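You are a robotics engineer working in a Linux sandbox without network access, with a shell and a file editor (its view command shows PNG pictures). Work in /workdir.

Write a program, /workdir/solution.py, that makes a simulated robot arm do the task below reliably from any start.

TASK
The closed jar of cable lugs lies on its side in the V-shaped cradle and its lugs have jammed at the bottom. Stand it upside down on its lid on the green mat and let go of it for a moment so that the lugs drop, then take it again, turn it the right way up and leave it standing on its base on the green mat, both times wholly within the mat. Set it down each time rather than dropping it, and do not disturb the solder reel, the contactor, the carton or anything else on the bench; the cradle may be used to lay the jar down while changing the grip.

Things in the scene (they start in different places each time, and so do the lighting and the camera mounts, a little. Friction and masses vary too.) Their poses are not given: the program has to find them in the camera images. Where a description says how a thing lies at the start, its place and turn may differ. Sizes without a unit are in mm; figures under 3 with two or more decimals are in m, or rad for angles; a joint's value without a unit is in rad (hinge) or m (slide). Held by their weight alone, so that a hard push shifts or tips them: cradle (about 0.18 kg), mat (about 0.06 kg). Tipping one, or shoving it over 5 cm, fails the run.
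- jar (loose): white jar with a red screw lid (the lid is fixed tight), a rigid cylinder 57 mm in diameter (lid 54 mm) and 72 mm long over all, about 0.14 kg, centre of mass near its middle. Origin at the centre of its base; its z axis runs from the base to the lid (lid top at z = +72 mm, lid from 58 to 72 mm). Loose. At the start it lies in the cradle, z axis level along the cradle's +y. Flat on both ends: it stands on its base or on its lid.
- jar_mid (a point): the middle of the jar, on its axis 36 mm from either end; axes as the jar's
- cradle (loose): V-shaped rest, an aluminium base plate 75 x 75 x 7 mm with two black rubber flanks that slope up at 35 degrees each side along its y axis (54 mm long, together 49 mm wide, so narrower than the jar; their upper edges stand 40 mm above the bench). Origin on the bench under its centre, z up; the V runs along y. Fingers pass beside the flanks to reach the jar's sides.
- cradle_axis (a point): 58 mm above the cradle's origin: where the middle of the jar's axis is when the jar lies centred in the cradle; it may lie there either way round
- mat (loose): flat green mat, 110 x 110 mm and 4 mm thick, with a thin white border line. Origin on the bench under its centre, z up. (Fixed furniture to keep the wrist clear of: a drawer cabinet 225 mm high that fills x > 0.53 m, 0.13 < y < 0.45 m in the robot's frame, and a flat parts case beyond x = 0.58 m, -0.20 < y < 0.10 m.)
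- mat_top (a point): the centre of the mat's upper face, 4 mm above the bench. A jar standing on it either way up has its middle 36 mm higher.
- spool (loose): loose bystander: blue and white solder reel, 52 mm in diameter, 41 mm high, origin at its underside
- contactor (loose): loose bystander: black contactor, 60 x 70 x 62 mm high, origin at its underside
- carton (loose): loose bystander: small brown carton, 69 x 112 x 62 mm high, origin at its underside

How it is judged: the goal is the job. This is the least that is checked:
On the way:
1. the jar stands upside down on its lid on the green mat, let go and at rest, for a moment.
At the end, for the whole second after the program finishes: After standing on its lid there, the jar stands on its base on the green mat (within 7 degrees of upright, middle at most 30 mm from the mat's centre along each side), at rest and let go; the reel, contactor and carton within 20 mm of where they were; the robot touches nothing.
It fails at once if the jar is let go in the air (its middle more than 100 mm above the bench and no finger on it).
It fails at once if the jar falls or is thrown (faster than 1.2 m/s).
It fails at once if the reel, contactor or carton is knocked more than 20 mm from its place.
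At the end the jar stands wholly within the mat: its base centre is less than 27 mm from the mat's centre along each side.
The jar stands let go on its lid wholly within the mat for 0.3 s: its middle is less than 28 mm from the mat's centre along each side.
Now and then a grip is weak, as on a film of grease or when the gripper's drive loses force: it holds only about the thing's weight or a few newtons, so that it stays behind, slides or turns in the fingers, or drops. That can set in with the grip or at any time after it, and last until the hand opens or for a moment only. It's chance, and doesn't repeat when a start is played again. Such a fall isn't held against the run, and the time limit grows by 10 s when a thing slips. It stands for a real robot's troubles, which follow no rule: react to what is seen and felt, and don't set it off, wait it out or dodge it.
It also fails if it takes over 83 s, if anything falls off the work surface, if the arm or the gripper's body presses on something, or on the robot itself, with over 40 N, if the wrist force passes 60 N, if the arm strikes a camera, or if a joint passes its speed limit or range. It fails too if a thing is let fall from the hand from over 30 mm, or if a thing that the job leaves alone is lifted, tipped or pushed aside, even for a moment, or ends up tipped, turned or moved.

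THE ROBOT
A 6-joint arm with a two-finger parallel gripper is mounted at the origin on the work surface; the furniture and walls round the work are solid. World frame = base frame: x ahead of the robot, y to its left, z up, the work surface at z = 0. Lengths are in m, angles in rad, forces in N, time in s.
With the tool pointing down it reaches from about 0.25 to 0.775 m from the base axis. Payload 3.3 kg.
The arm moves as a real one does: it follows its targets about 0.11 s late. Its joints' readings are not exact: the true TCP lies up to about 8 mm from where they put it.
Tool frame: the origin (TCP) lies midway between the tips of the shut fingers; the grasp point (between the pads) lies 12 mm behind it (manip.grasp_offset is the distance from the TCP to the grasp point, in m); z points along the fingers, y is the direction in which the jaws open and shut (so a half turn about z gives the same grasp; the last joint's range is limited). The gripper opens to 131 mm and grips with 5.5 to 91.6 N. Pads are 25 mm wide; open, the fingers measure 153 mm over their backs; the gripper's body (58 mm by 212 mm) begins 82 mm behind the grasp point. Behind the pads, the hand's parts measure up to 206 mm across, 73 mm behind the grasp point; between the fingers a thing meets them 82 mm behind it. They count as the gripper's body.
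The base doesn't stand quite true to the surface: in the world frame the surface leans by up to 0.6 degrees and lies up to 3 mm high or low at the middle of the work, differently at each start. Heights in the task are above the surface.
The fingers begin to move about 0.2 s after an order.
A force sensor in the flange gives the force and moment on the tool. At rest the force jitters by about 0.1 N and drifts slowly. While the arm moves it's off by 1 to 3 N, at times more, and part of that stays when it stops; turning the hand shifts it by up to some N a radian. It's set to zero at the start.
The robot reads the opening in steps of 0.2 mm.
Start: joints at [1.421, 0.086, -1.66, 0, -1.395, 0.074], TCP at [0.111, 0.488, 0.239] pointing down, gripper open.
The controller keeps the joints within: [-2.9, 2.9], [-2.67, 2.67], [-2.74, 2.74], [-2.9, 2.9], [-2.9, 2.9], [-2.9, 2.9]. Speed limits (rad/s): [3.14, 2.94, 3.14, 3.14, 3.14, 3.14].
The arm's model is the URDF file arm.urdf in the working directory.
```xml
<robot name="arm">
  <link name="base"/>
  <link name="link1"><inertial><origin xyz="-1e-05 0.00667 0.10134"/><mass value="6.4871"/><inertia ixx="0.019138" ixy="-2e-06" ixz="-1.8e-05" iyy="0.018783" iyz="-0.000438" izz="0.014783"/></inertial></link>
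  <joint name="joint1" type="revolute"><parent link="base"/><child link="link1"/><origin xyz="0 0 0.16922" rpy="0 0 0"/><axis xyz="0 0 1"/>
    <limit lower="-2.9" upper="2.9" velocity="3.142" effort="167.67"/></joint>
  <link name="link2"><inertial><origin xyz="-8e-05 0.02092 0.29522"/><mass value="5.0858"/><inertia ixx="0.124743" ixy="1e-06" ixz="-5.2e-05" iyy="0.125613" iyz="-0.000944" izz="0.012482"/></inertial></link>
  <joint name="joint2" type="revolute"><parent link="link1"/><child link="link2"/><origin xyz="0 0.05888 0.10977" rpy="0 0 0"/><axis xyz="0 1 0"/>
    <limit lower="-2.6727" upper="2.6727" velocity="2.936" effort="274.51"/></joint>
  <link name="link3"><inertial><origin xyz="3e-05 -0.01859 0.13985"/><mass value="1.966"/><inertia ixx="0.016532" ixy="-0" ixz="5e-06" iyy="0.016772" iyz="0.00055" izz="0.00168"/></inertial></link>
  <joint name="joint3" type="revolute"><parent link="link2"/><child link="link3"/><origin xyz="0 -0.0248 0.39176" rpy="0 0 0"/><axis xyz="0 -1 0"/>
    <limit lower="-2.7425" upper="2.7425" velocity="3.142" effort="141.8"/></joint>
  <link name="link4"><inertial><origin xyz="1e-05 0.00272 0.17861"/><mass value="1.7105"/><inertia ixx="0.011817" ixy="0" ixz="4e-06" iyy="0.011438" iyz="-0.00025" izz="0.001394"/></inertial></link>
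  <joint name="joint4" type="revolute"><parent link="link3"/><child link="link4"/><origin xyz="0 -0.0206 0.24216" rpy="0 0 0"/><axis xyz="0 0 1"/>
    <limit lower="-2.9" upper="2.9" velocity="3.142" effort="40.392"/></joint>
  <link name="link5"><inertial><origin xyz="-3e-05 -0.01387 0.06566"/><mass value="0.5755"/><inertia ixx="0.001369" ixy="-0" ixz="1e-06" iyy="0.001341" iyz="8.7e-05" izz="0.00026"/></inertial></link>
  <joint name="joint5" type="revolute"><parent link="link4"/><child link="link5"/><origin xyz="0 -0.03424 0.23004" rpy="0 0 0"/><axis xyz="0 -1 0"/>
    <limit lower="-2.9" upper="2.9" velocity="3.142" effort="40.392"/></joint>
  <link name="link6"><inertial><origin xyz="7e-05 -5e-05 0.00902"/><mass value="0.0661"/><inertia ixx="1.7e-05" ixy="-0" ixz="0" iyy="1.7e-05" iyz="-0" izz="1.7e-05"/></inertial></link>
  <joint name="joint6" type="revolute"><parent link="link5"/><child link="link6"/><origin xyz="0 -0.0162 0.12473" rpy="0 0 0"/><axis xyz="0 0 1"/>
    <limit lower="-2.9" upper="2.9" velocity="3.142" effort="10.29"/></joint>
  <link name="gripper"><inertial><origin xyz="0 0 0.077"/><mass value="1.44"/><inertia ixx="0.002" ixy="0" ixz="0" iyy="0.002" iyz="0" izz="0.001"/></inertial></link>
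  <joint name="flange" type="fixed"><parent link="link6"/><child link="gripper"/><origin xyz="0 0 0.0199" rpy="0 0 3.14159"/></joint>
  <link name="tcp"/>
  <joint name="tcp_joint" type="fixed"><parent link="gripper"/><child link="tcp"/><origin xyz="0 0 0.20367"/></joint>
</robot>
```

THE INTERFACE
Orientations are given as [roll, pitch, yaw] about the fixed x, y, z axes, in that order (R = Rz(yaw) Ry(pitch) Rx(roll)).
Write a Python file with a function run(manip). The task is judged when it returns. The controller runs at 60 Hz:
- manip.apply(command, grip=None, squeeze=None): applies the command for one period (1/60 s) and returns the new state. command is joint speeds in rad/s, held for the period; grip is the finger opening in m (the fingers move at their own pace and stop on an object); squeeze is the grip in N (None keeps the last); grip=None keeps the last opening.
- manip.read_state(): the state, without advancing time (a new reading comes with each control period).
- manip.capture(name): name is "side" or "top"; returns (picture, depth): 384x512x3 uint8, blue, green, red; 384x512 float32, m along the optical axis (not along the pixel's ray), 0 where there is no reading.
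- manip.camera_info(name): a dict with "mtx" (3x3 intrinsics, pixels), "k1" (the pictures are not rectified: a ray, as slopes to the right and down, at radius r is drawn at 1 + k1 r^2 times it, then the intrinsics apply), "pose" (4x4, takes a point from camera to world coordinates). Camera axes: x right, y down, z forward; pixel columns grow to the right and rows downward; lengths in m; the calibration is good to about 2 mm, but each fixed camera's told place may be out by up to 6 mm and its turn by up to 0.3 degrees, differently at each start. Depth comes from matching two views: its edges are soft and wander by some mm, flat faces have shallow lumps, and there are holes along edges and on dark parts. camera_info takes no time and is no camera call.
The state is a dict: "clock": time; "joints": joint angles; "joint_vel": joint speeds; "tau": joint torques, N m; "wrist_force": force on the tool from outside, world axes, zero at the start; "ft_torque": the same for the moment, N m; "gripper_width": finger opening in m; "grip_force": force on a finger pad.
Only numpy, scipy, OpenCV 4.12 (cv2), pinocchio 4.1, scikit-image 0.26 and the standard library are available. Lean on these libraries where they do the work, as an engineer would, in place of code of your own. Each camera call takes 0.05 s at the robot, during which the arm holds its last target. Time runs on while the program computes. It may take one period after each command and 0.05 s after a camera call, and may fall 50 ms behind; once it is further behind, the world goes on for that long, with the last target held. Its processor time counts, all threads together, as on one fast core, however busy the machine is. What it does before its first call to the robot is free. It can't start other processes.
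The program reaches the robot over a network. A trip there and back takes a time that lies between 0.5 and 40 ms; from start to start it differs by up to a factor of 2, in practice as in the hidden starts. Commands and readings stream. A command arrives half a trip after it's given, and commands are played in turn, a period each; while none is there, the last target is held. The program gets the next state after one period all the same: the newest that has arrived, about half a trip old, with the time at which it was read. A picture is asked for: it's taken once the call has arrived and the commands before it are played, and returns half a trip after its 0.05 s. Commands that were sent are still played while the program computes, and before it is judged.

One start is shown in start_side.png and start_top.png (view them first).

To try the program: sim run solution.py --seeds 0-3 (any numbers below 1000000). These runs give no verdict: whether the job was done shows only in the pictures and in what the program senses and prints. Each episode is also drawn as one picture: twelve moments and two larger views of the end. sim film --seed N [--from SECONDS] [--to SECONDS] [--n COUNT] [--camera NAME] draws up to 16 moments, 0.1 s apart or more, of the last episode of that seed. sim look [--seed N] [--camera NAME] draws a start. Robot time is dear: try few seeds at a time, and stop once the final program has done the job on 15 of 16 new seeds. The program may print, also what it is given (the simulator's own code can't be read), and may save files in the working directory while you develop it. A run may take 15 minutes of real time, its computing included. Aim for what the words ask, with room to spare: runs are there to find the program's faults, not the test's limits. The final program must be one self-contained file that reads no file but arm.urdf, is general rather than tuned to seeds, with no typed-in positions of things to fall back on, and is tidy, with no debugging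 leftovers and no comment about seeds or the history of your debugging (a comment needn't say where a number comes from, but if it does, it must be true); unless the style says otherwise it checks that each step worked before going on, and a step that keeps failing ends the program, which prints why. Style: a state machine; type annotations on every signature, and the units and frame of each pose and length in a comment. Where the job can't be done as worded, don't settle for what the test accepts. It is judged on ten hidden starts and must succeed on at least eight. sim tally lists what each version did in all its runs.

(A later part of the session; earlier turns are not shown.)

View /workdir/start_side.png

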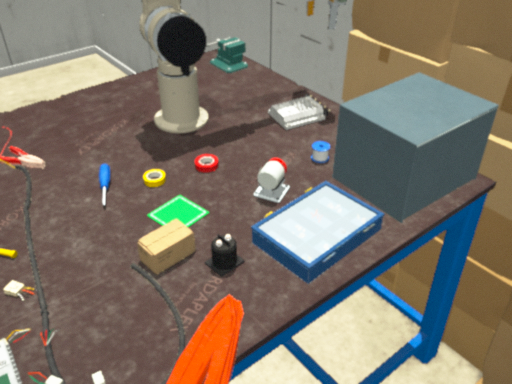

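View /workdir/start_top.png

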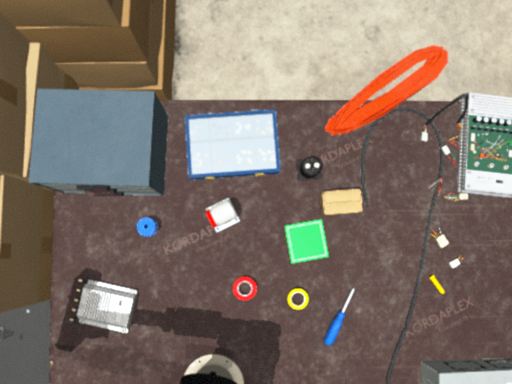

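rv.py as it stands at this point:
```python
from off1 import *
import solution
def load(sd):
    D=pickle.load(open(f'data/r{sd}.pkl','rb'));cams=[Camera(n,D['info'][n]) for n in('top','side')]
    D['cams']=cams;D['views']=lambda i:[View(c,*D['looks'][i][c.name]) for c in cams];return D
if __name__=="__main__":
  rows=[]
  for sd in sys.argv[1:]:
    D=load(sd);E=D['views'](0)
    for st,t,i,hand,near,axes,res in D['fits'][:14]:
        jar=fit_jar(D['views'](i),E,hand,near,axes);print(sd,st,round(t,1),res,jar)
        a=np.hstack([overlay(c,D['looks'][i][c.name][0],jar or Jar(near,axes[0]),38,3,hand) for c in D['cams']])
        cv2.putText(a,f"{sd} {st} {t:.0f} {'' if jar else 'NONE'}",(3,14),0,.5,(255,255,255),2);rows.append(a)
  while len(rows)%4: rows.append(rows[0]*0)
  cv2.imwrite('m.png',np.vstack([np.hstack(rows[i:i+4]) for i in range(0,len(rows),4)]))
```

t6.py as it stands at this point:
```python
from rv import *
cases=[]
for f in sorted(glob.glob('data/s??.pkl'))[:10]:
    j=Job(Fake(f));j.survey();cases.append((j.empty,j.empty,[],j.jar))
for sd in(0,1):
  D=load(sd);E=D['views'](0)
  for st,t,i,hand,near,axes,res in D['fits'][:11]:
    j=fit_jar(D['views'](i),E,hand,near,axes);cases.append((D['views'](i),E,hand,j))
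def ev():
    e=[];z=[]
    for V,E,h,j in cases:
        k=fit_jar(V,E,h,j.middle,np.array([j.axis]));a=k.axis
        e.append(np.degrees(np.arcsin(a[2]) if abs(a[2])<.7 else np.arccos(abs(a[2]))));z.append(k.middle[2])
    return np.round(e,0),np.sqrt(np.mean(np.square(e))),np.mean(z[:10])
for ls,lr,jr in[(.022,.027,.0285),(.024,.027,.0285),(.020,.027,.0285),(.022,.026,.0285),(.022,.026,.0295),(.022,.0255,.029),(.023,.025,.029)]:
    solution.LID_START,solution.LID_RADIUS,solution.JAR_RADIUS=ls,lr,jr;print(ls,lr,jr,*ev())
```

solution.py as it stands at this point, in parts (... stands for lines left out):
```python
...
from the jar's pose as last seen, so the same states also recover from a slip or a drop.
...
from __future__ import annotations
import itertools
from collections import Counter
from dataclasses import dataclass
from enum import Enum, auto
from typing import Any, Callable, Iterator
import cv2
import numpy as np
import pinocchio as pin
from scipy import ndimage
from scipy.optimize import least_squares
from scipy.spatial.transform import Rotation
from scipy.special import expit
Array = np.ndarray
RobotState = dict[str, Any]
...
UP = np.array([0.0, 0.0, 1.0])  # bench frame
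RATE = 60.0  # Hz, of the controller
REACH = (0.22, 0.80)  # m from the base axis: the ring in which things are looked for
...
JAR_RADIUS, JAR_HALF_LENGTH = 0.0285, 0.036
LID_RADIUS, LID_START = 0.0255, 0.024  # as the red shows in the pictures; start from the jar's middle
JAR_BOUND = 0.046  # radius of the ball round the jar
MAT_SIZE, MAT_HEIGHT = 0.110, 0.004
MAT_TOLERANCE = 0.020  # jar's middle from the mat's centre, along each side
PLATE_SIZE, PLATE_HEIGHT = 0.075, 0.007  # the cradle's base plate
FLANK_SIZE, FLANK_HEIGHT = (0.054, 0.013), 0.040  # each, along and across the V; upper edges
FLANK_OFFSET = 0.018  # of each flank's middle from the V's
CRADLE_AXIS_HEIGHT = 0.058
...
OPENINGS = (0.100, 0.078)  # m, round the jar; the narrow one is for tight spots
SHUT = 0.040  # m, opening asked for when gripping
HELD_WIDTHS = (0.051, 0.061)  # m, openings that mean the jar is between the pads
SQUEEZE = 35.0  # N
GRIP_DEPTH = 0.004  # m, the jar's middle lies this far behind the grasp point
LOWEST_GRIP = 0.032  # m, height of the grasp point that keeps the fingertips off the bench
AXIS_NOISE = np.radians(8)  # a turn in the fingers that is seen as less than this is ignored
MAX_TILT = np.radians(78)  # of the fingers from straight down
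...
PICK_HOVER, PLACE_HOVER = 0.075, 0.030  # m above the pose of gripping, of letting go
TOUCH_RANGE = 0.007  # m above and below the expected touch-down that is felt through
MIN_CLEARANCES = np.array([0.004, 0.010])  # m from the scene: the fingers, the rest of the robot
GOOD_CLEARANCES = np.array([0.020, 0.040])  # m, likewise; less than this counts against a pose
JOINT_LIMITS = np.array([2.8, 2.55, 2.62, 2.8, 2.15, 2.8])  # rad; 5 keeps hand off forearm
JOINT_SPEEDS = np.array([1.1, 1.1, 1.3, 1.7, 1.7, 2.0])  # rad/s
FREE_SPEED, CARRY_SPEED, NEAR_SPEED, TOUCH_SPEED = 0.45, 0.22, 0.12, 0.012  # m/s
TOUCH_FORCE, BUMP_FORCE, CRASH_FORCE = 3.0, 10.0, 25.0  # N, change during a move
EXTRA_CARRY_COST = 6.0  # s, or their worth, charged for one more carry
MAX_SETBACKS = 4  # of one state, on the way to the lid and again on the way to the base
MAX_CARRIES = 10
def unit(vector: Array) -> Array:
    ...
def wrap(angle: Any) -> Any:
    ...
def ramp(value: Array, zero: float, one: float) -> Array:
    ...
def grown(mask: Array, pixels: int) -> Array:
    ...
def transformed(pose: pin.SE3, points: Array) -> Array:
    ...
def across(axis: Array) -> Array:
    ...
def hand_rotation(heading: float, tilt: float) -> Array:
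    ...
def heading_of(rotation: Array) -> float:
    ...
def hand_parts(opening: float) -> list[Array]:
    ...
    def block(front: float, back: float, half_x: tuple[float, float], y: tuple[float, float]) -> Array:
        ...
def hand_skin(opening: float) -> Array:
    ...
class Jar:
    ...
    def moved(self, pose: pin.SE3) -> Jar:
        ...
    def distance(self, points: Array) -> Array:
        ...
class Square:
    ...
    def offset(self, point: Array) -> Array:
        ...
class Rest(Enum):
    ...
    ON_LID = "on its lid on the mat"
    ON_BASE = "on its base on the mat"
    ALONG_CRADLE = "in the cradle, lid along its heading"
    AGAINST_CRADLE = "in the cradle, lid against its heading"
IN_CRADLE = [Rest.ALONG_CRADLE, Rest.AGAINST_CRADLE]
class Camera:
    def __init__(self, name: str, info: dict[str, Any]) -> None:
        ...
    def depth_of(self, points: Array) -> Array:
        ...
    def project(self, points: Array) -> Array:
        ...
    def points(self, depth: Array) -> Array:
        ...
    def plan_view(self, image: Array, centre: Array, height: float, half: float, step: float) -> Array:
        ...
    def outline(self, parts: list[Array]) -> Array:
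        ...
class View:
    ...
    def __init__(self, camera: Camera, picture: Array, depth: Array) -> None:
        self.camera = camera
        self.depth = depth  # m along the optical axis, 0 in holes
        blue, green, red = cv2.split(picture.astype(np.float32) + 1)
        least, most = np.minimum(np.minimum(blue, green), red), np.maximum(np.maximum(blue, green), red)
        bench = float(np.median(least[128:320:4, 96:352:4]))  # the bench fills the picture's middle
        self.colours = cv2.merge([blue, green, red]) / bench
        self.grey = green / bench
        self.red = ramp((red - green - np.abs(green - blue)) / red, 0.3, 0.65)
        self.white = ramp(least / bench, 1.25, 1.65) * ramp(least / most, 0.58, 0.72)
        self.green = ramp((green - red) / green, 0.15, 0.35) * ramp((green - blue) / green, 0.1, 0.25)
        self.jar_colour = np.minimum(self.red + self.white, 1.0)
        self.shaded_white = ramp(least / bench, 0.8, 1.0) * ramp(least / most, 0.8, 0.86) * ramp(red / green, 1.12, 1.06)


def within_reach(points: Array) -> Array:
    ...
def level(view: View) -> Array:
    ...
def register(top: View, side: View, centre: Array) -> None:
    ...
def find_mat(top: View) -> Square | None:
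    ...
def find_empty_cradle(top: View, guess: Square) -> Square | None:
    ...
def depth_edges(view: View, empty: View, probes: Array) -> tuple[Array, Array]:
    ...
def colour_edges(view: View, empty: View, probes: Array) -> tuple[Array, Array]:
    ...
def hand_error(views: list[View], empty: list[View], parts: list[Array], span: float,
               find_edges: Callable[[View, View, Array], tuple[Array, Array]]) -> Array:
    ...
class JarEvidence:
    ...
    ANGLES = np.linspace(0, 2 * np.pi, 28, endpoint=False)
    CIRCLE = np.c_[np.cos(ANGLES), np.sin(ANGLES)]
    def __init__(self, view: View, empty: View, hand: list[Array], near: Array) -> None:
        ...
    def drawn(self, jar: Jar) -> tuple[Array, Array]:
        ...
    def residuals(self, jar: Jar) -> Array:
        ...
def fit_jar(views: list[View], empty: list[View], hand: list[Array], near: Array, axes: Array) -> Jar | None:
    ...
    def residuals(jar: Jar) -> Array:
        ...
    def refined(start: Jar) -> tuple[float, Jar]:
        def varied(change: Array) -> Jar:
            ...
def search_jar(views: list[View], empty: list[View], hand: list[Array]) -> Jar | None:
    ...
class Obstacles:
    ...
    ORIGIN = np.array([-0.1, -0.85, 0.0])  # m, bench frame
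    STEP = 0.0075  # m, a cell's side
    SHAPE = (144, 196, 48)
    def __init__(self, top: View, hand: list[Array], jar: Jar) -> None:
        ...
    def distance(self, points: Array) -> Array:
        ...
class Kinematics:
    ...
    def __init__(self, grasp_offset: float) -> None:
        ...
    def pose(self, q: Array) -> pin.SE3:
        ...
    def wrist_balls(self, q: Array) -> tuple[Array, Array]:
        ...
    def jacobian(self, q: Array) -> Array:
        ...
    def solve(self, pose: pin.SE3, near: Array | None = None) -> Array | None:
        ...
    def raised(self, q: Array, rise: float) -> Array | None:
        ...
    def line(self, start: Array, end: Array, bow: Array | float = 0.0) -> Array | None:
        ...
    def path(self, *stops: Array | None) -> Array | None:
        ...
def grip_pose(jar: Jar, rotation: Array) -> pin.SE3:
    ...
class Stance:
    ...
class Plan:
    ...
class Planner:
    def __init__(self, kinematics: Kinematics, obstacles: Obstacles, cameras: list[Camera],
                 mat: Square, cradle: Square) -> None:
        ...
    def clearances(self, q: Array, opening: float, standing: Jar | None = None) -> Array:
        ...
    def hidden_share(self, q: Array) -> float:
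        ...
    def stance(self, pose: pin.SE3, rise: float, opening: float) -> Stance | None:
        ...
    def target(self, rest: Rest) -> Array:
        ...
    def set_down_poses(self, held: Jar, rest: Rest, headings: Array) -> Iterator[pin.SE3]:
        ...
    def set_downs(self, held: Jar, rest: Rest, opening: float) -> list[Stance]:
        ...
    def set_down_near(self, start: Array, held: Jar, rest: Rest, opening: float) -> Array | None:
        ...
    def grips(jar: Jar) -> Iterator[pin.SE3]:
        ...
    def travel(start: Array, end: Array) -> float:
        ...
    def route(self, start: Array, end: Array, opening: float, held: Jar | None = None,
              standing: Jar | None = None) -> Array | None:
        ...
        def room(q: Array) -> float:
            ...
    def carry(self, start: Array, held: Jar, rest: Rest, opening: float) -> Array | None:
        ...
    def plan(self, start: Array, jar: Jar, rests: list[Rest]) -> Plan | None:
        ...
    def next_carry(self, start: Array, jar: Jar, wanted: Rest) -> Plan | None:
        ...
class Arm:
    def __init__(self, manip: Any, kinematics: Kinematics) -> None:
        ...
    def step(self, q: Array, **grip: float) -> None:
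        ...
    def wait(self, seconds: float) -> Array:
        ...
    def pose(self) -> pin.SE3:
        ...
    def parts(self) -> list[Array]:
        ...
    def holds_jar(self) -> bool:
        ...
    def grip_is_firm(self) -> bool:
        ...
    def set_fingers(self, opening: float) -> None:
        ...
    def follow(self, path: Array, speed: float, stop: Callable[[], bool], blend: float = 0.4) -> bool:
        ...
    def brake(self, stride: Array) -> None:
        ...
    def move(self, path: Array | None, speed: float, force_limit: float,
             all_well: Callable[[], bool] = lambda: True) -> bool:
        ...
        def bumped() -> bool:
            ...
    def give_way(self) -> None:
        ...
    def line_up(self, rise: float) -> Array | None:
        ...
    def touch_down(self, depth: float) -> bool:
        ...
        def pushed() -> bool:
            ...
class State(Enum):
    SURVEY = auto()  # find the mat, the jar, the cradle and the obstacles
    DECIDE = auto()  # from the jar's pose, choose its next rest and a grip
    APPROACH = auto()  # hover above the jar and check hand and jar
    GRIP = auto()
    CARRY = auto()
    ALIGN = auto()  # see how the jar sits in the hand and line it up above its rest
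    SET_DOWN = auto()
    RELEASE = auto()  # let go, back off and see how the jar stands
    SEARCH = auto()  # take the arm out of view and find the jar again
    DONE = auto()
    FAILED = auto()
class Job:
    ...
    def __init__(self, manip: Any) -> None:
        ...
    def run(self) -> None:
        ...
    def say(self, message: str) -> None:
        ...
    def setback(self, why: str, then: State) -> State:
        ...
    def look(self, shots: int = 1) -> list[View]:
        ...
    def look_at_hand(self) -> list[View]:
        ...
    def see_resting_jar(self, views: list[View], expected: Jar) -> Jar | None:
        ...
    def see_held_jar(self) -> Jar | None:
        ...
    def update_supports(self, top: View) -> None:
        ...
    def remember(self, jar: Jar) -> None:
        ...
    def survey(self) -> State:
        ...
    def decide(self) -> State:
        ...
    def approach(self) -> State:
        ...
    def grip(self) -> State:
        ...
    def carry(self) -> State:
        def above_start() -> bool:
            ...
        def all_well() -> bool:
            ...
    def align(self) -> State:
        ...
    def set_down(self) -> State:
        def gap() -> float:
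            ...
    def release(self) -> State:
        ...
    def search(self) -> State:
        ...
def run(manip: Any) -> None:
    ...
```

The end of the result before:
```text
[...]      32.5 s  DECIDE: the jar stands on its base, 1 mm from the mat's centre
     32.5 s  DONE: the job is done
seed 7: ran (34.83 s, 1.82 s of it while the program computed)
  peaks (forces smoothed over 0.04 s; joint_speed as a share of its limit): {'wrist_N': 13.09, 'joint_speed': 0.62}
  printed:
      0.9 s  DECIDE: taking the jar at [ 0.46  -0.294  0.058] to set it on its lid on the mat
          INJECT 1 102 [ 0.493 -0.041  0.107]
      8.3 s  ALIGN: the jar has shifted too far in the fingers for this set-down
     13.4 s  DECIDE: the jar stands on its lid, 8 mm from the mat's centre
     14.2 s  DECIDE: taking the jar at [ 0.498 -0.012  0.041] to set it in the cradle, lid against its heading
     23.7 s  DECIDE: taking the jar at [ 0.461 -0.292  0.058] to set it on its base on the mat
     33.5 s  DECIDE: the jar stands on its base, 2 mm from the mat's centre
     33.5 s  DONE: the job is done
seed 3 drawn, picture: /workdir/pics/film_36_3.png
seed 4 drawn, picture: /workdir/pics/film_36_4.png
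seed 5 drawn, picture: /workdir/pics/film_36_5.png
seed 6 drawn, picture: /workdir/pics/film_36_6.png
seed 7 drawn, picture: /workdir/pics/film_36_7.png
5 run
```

```bash
cd /workdir; python3 rv.py 3 7 | head -12; grep -A14 "seed 4" dev.log | grep "grip off\|held"; grep -A8 "seed 7" dev.log; sim film --seed 3 --from 6.5 --to 9 --n 8
```

View /workdir/pics/film_36_3.png

View /workdir/m.png

```text
3 SURVEY 0.5 (array([ 0.487, -0.369,  0.057]), array([-0.107,  0.994,  0.01 ])) Jar(middle=array([ 0.487, -0.369,  0.057]), axis=array([-0.107,  0.994,  0.012]))
3 APPROACH 4.2 (array([ 0.487, -0.369,  0.057]), array([-0.075,  0.997,  0.003])) Jar(middle=array([ 0.487, -0.369,  0.057]), axis=array([-0.075,  0.997,  0.003]))
3 SEARCH 12.1 (array([ 0.552, -0.206,  0.027]), array([-0.103,  0.994,  0.043])) Jar(middle=array([ 0.552, -0.206,  0.027]), axis=array([-0.103,  0.994,  0.043]))
3 SEARCH 12.2 (array([ 0.552, -0.207,  0.027]), array([-0.105,  0.994,  0.037])) Jar(middle=array([ 0.552, -0.207,  0.027]), axis=array([-0.105,  0.994,  0.037]))
3 SEARCH 12.9 (array([ 0.552, -0.206,  0.027]), array([-0.106,  0.993,  0.045])) Jar(middle=array([ 0.552, -0.206,  0.027]), axis=array([-0.106,  0.993,  0.045]))
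3 SEARCH 13.1 (array([ 0.552, -0.207,  0.028]), array([-0.107,  0.994,  0.024])) Jar(middle=array([ 0.552, -0.207,  0.028]), axis=array([-0.107,  0.994,  0.024]))
3 SEARCH 13.8 (array([ 0.553, -0.207,  0.028]), array([-0.109,  0.993,  0.037])) Jar(middle=array([ 0.553, -0.207,  0.028]), axis=array([-0.109,  0.993,  0.037]))
3 SEARCH 13.9 (array([ 0.552, -0.207,  0.028]), array([-0.105,  0.994,  0.034])) Jar(middle=array([ 0.552, -0.207,  0.028]), axis=array([-0.105,  0.994,  0.034]))
3 SEARCH 14.6 (array([ 0.552, -0.207,  0.027]), array([-0.102,  0.994,  0.039])) Jar(middle=array([ 0.552, -0.207,  0.027]), axis=array([-0.102,  0.994,  0.039]))
3 SEARCH 14.7 (array([ 0.552, -0.207,  0.027]), array([-0.105,  0.994,  0.038])) Jar(middle=array([ 0.552, -0.207,  0.027]), axis=array([-0.105,  0.994,  0.038]))
3 SEARCH 15.5 (array([ 0.552, -0.206,  0.027]), array([-0.099,  0.994,  0.047])) Jar(middle=array([ 0.552, -0.206,  0.027]), axis=array([-0.099,  0.994,  0.047]))
3 SEARCH 15.6 (array([ 0.552, -0.207,  0.027]), array([-0.104,  0.994,  0.042])) Jar(middle=array([ 0.552, -0.207,  0.027]), axis=array([-0.104,  0.994,  0.042]))
          grip off [-6.867 -4.826 -1.548] w 0.0564 f 35.0 tilt 45 cradle [433.935 -49.043] 104 mat [ 577.289 -314.496]
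          held [-4.547  3.03  -6.333] turn 3.9 was [-0.093  0.    -4.05 ] off [-6.042 -4.505 -1.106]
          grip off [-7.415 -3.658  0.185] w 0.0566 f 34.9 tilt 45 cradle [433.935 -49.043] 104 mat [ 576.867 -314.7  ]
          grip off [-6.489 -5.149 -2.953] w 0.0571 f 34.1 tilt 45 cradle [433.935 -49.043] 104 mat [ 577.309 -314.411]
          held [ 0.656 -1.857 -6.275] turn 2.7 was [ 0.293 -0.    -3.782] off [-5.956 -4.294 -0.976]
seed 7: ran (34.83 s, 1.82 s of it while the program computed)
  peaks (forces smoothed over 0.04 s; joint_speed as a share of its limit): {'wrist_N': 13.09, 'joint_speed': 0.62}
  printed:
      0.9 s  DECIDE: taking the jar at [ 0.46  -0.294  0.058] to set it on its lid on the mat
          grip off [ 0.887 -4.776  2.839] w 0.0566 f 34.6 tilt 45 cradle [ 460.368 -294.401] 89 mat [491.681 -18.319]
          INJECT 1 102 [ 0.493 -0.041  0.107]
          held [-24.186  -3.778  12.317] turn 16.2 was [-0.129  0.    -3.935] off [ 1.895 -3.796 -4.23 ]
      8.3 s  ALIGN: the jar has shifted too far in the fingers for this set-down
          held [-22.163  -0.02   14.212] turn 6.1 was [-24.186  -3.778  12.317] off [ 1.783 -3.757 -2.983]
--
seed 7 drawn, picture: /workdir/pics/film_36_7.png
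5 run
picture: /workdir/pics/part_1_3.png
```

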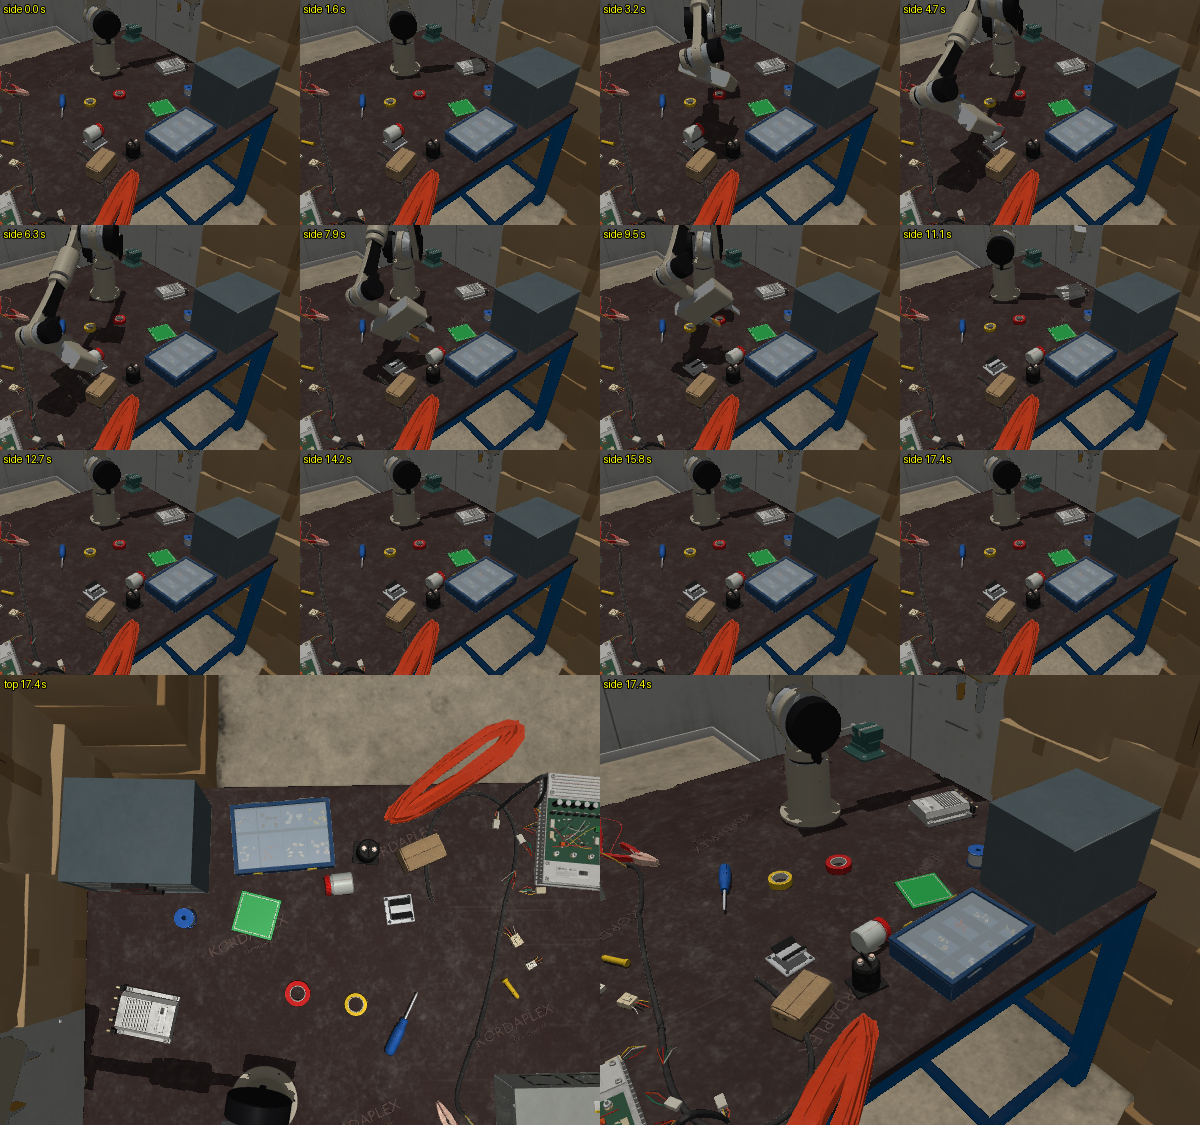

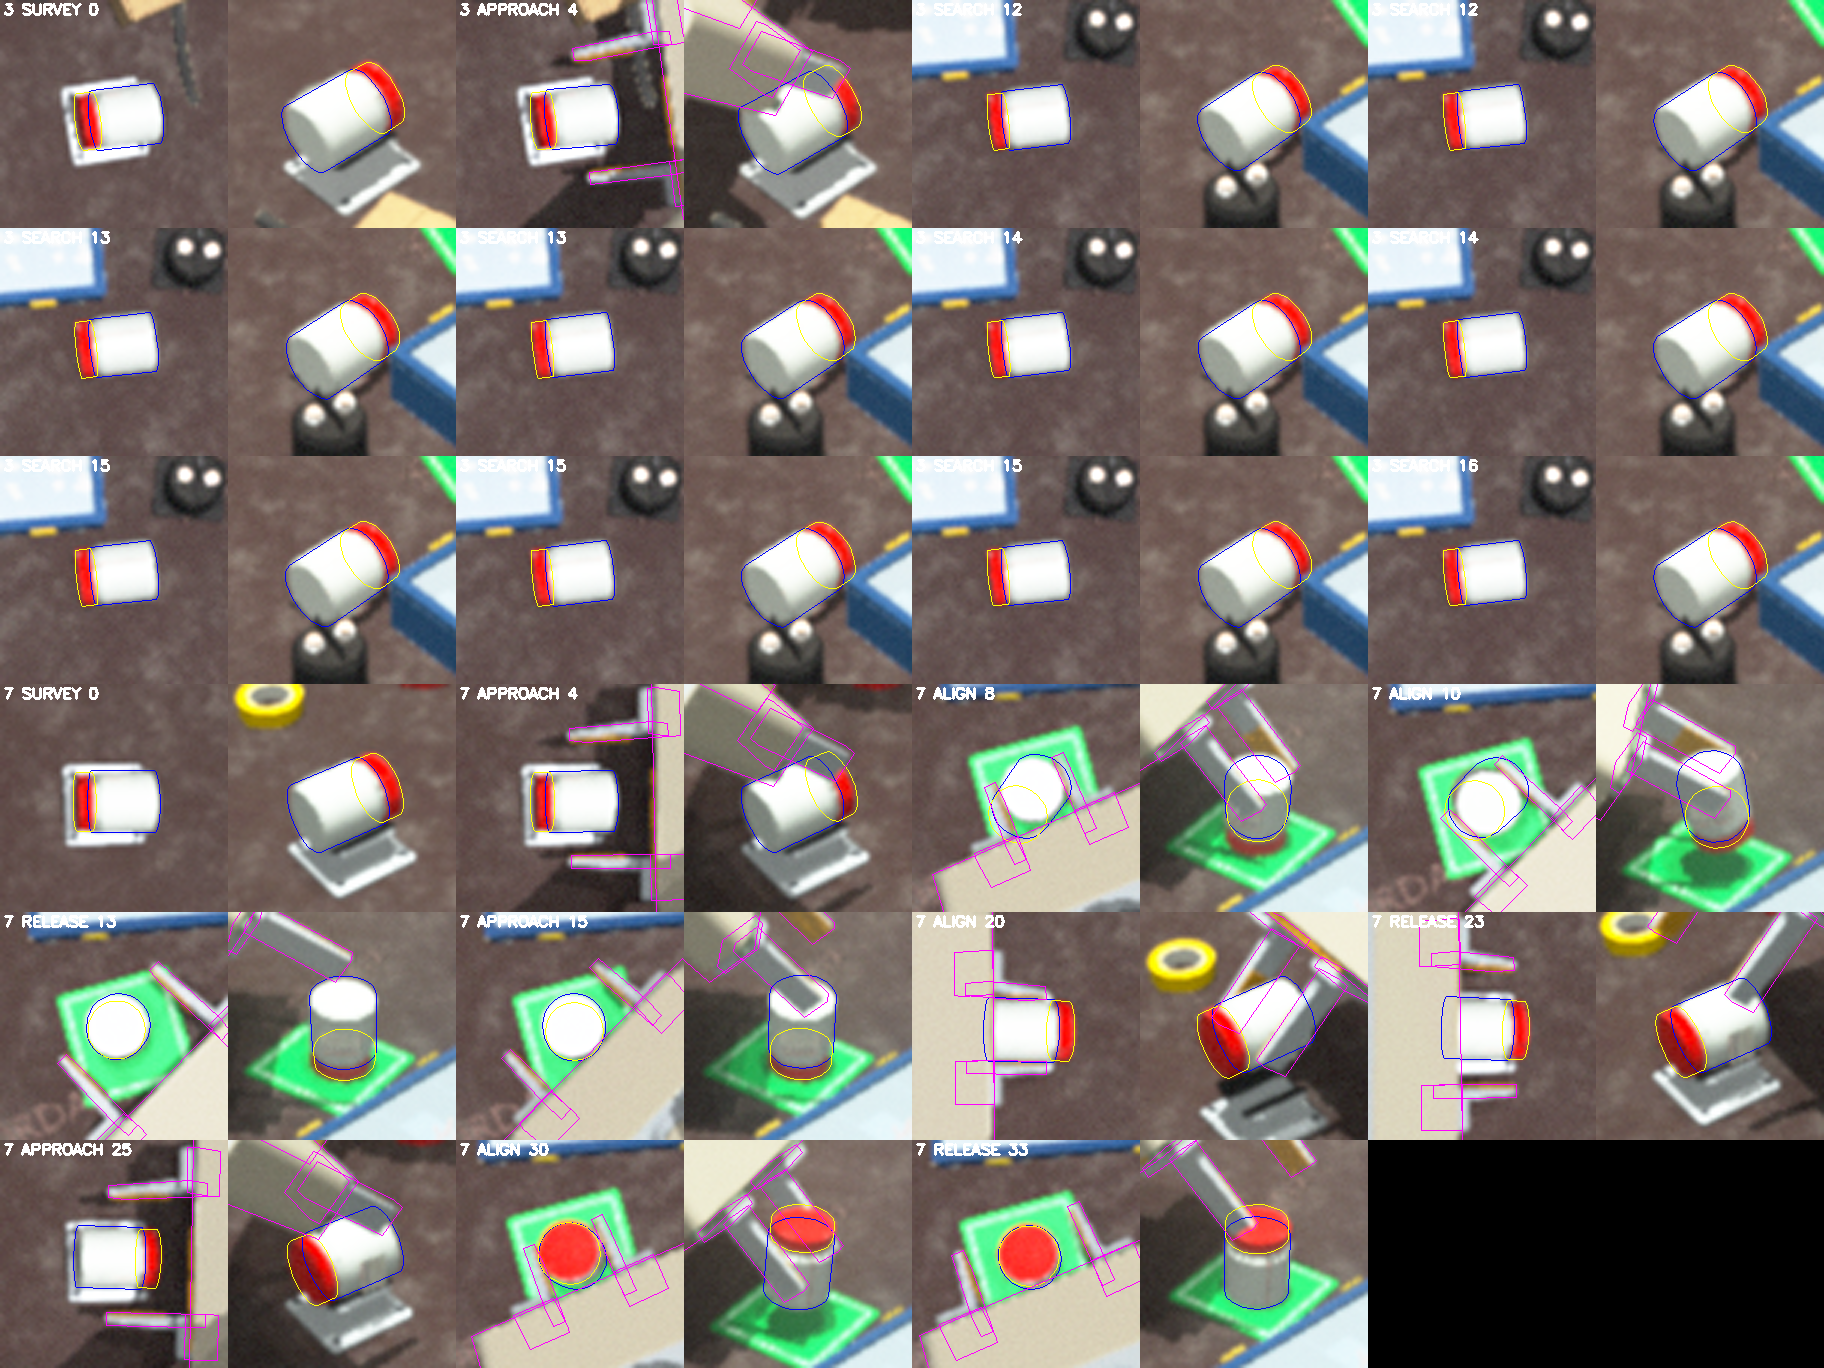

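```bash
cd /workdir; cat > t8.py <<'E'
from rv import *
D=load(7);E=D['views'](0);rows=[]
for k in(2,3,4):
  st,t,i,hand,near,axes,res=D['fits'][k];V=D['views'](i);c=D['cams'][1];u,v=c.project(res[0]).astype(int);s=np.s_[v-35:v+35,u-35:u+35];im=D['looks'][i]['side'][0]
  print(im[v+8:v+26:2,u].tolist())
  f=lambda a:cv2.cvtColor((a[s]*255).astype(np.uint8),8)
  rows.append(cv2.resize(np.hstack([im[s],f(V[1].red),f(V[1].white),f(V[1].shaded_white)]),None,fx=5,fy=5,interpolation=0))
cv2.imwrite('m.png',np.vstack(rows))
for f in sorted(glob.glob('data/s??.pkl'))[::3]:
  D=pickle.load(open(f,'rb'))
  for n in('top','side'):
    b,g,r=cv2.split(D[n][0][0][150:300,120:330].astype(float)+1);x=(r-g-abs(g-b))/r;print(np.percentile(x[x<.35],[50,90,99]),end='')
  print()
E
python3 t8.py
```

View /workdir/m.png

```text
[[138, 144, 142], [137, 146, 147], [141, 150, 141], [113, 122, 136], [56, 66, 141], [64, 84, 133], [91, 168, 73], [109, 222, 49], [133, 251, 52]]
[[135, 148, 144], [134, 142, 134], [126, 136, 132], [70, 79, 135], [57, 63, 137], [64, 94, 90], [66, 116, 50], [71, 118, 50], [72, 118, 50]]
[[130, 139, 139], [135, 147, 140], [133, 142, 136], [80, 85, 136], [61, 67, 146], [75, 133, 122], [117, 238, 50], [130, 249, 48], [121, 240, 54]]
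[0.113 0.171 0.21 ][0.082 0.136 0.188]
[0.138 0.189 0.22 ][0.087 0.148 0.219]
[0.1   0.172 0.208][0.111 0.176 0.22 ]
[0.122 0.181 0.227][0.072 0.148 0.242]
[0.127 0.184 0.221][0.081 0.147 0.206]
[0.118 0.168 0.207][0.084 0.139 0.191]
[0.115 0.171 0.212][0.082 0.144 0.218]
```

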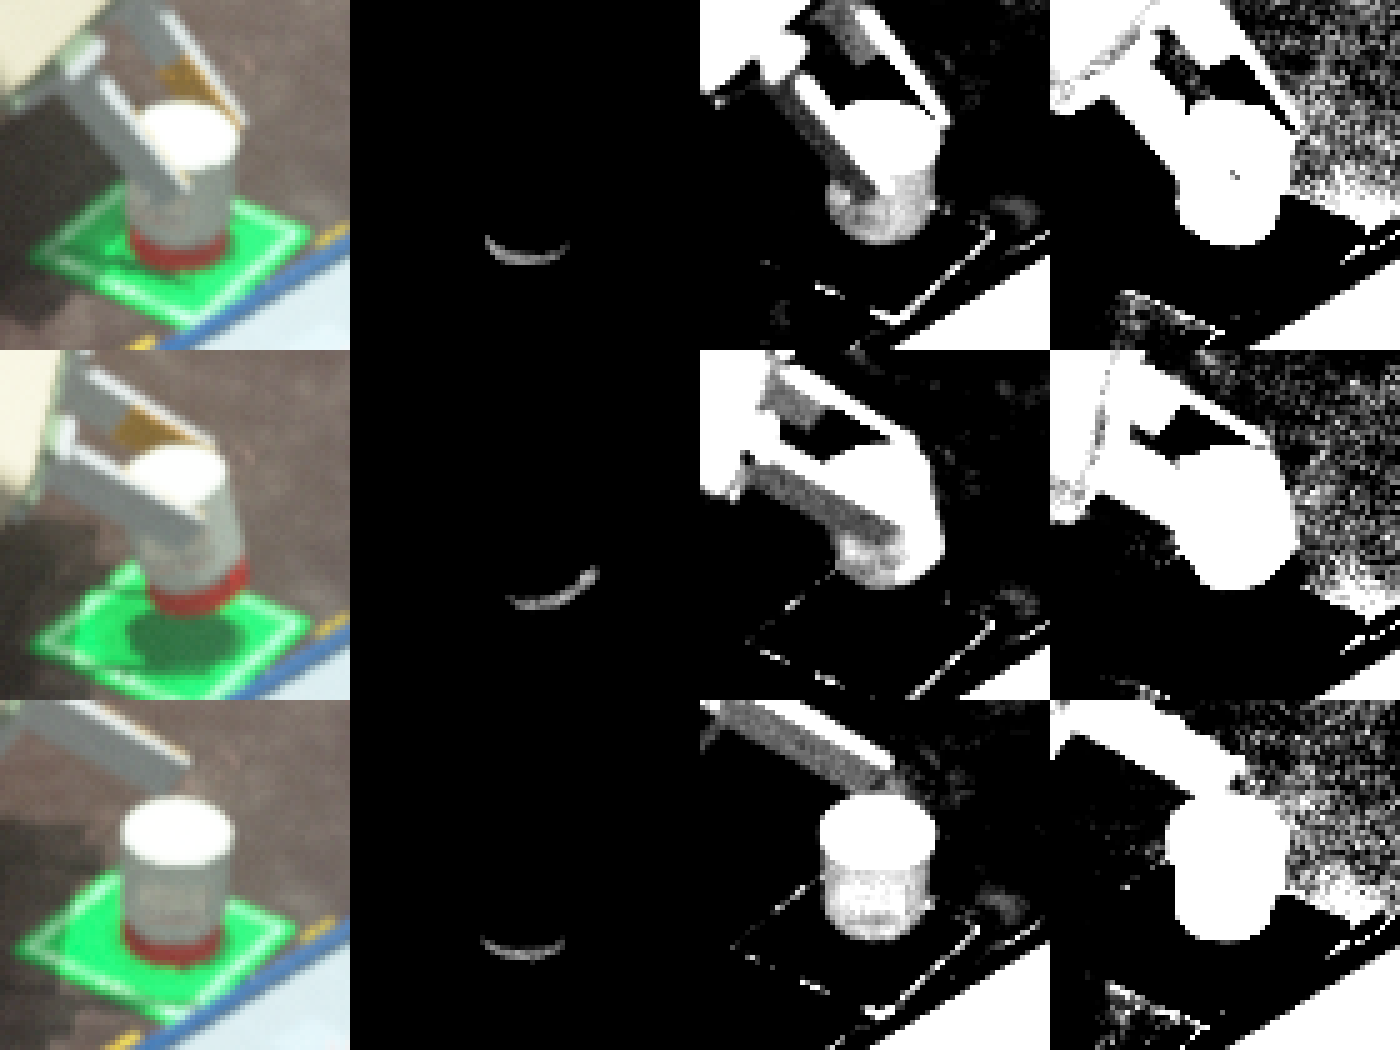

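```bash
cd /workdir; python3 - <<'E'
exec(open('ed.py').read())
rep("ramp((red - green - np.abs(green - blue)) / red, 0.3, 0.65)","ramp((red - green - np.abs(green - blue) / 2) / red, 0.25, 0.47)")
save()
E
cat > t6.py <<'E'
from rv import *
cases=[]
for f in sorted(glob.glob('data/s??.pkl'))[:6]:
    j=Job(Fake(f));j.survey();cases.append((j.empty,j.empty,[],j.jar))
for sd in(0,5,7,8,15):
  D=load(sd);E=D['views'](0)
  for st,t,i,hand,near,axes,res in D['fits'][1:11]:
    j=fit_jar(D['views'](i),E,hand,near,axes)
    if sd==7 and t<11: print(st,j);continue
    cases.append((D['views'](i),E,hand,j))
def ev():
    e=[];z=[]
    for V,E,h,j in cases:
        k=fit_jar(V,E,h,j.middle,np.array([j.axis]));a=k.axis
        e.append(np.degrees(np.arcsin(a[2]) if abs(a[2])<.7 else np.arccos(abs(a[2]))));z.append(k.middle[2])
    return np.round(e,0).astype(int),np.sqrt(np.mean(np.square(e))),np.mean(z[:6])
for ls,lr,jr in[(.022,.027,.0285),(.024,.0255,.0285),(.023,.026,.0285),(.022,.0255,.0285)]:
    solution.LID_START,solution.LID_RADIUS,solution.JAR_RADIUS=ls,lr,jr;print(ls,lr,jr,*ev())
E
python3 t6.py
```

```text
APPROACH Jar(middle=array([ 0.461, -0.293,  0.058]), axis=array([-0.003,  1.   ,  0.019]))
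ALIGN Jar(middle=array([ 0.486, -0.01 ,  0.038]), axis=array([-0.431,  0.377, -0.82 ]))
ALIGN Jar(middle=array([ 0.494, -0.018,  0.072]), axis=array([ 0.147,  0.169, -0.975]))
0.022 0.027 0.0285 [-1 -1 -3  0 -2 -1 -1  3  0  2  1 -2  3  2  1  2  4 -2 -2  1  5  0  1  0 -2 -2  4  3 -3 -2 -1  2  2 -1  8 10 11  2 -2 -3  2  0 -6  1  4  8  8  2  2  2 -4 -4 -1] 3.536433782623803 0.05582514797170479
0.024 0.0255 0.0285 [ 1  2 -1  1 -1  1  2  3  1  1  6  0  4  1  1  0  7  0  0  1  5  1  0  2  1  1  3  2 -1  1  1  5  2  1  5  8  8  5  0 -1  3  2 -2  2  1  4  4  6  5  2 -1 -1  3] 3.1349324232360014 0.05578181879623756
0.023 0.026 0.0285 [ 0  1 -2  1 -2  0  1  2  0  1  4 -1  4  1  1  1  6 -1 -1  1  5  1  0  1  0  0  4  2 -1 -1  0  4  2  0  6  8  9  3 -1 -1  3  1 -3  1  2  5  5  4  4  2 -3 -2  1] 3.003699468743071 0.055792879505593834
0.022 0.0255 0.0285 [-1  0 -3  0 -2 -1 -1  3  1  1  4 -2  4  1  1  1  5  0  0  1  4  1  0  1 -1  0  4  3 -2 -1  0  4  2  0  5  8  8  3 -1  0  2  1 -4  1  1  4  4  4  2  2 -3 -3  2] 2.7913187198400764 0.05586191863206232
```

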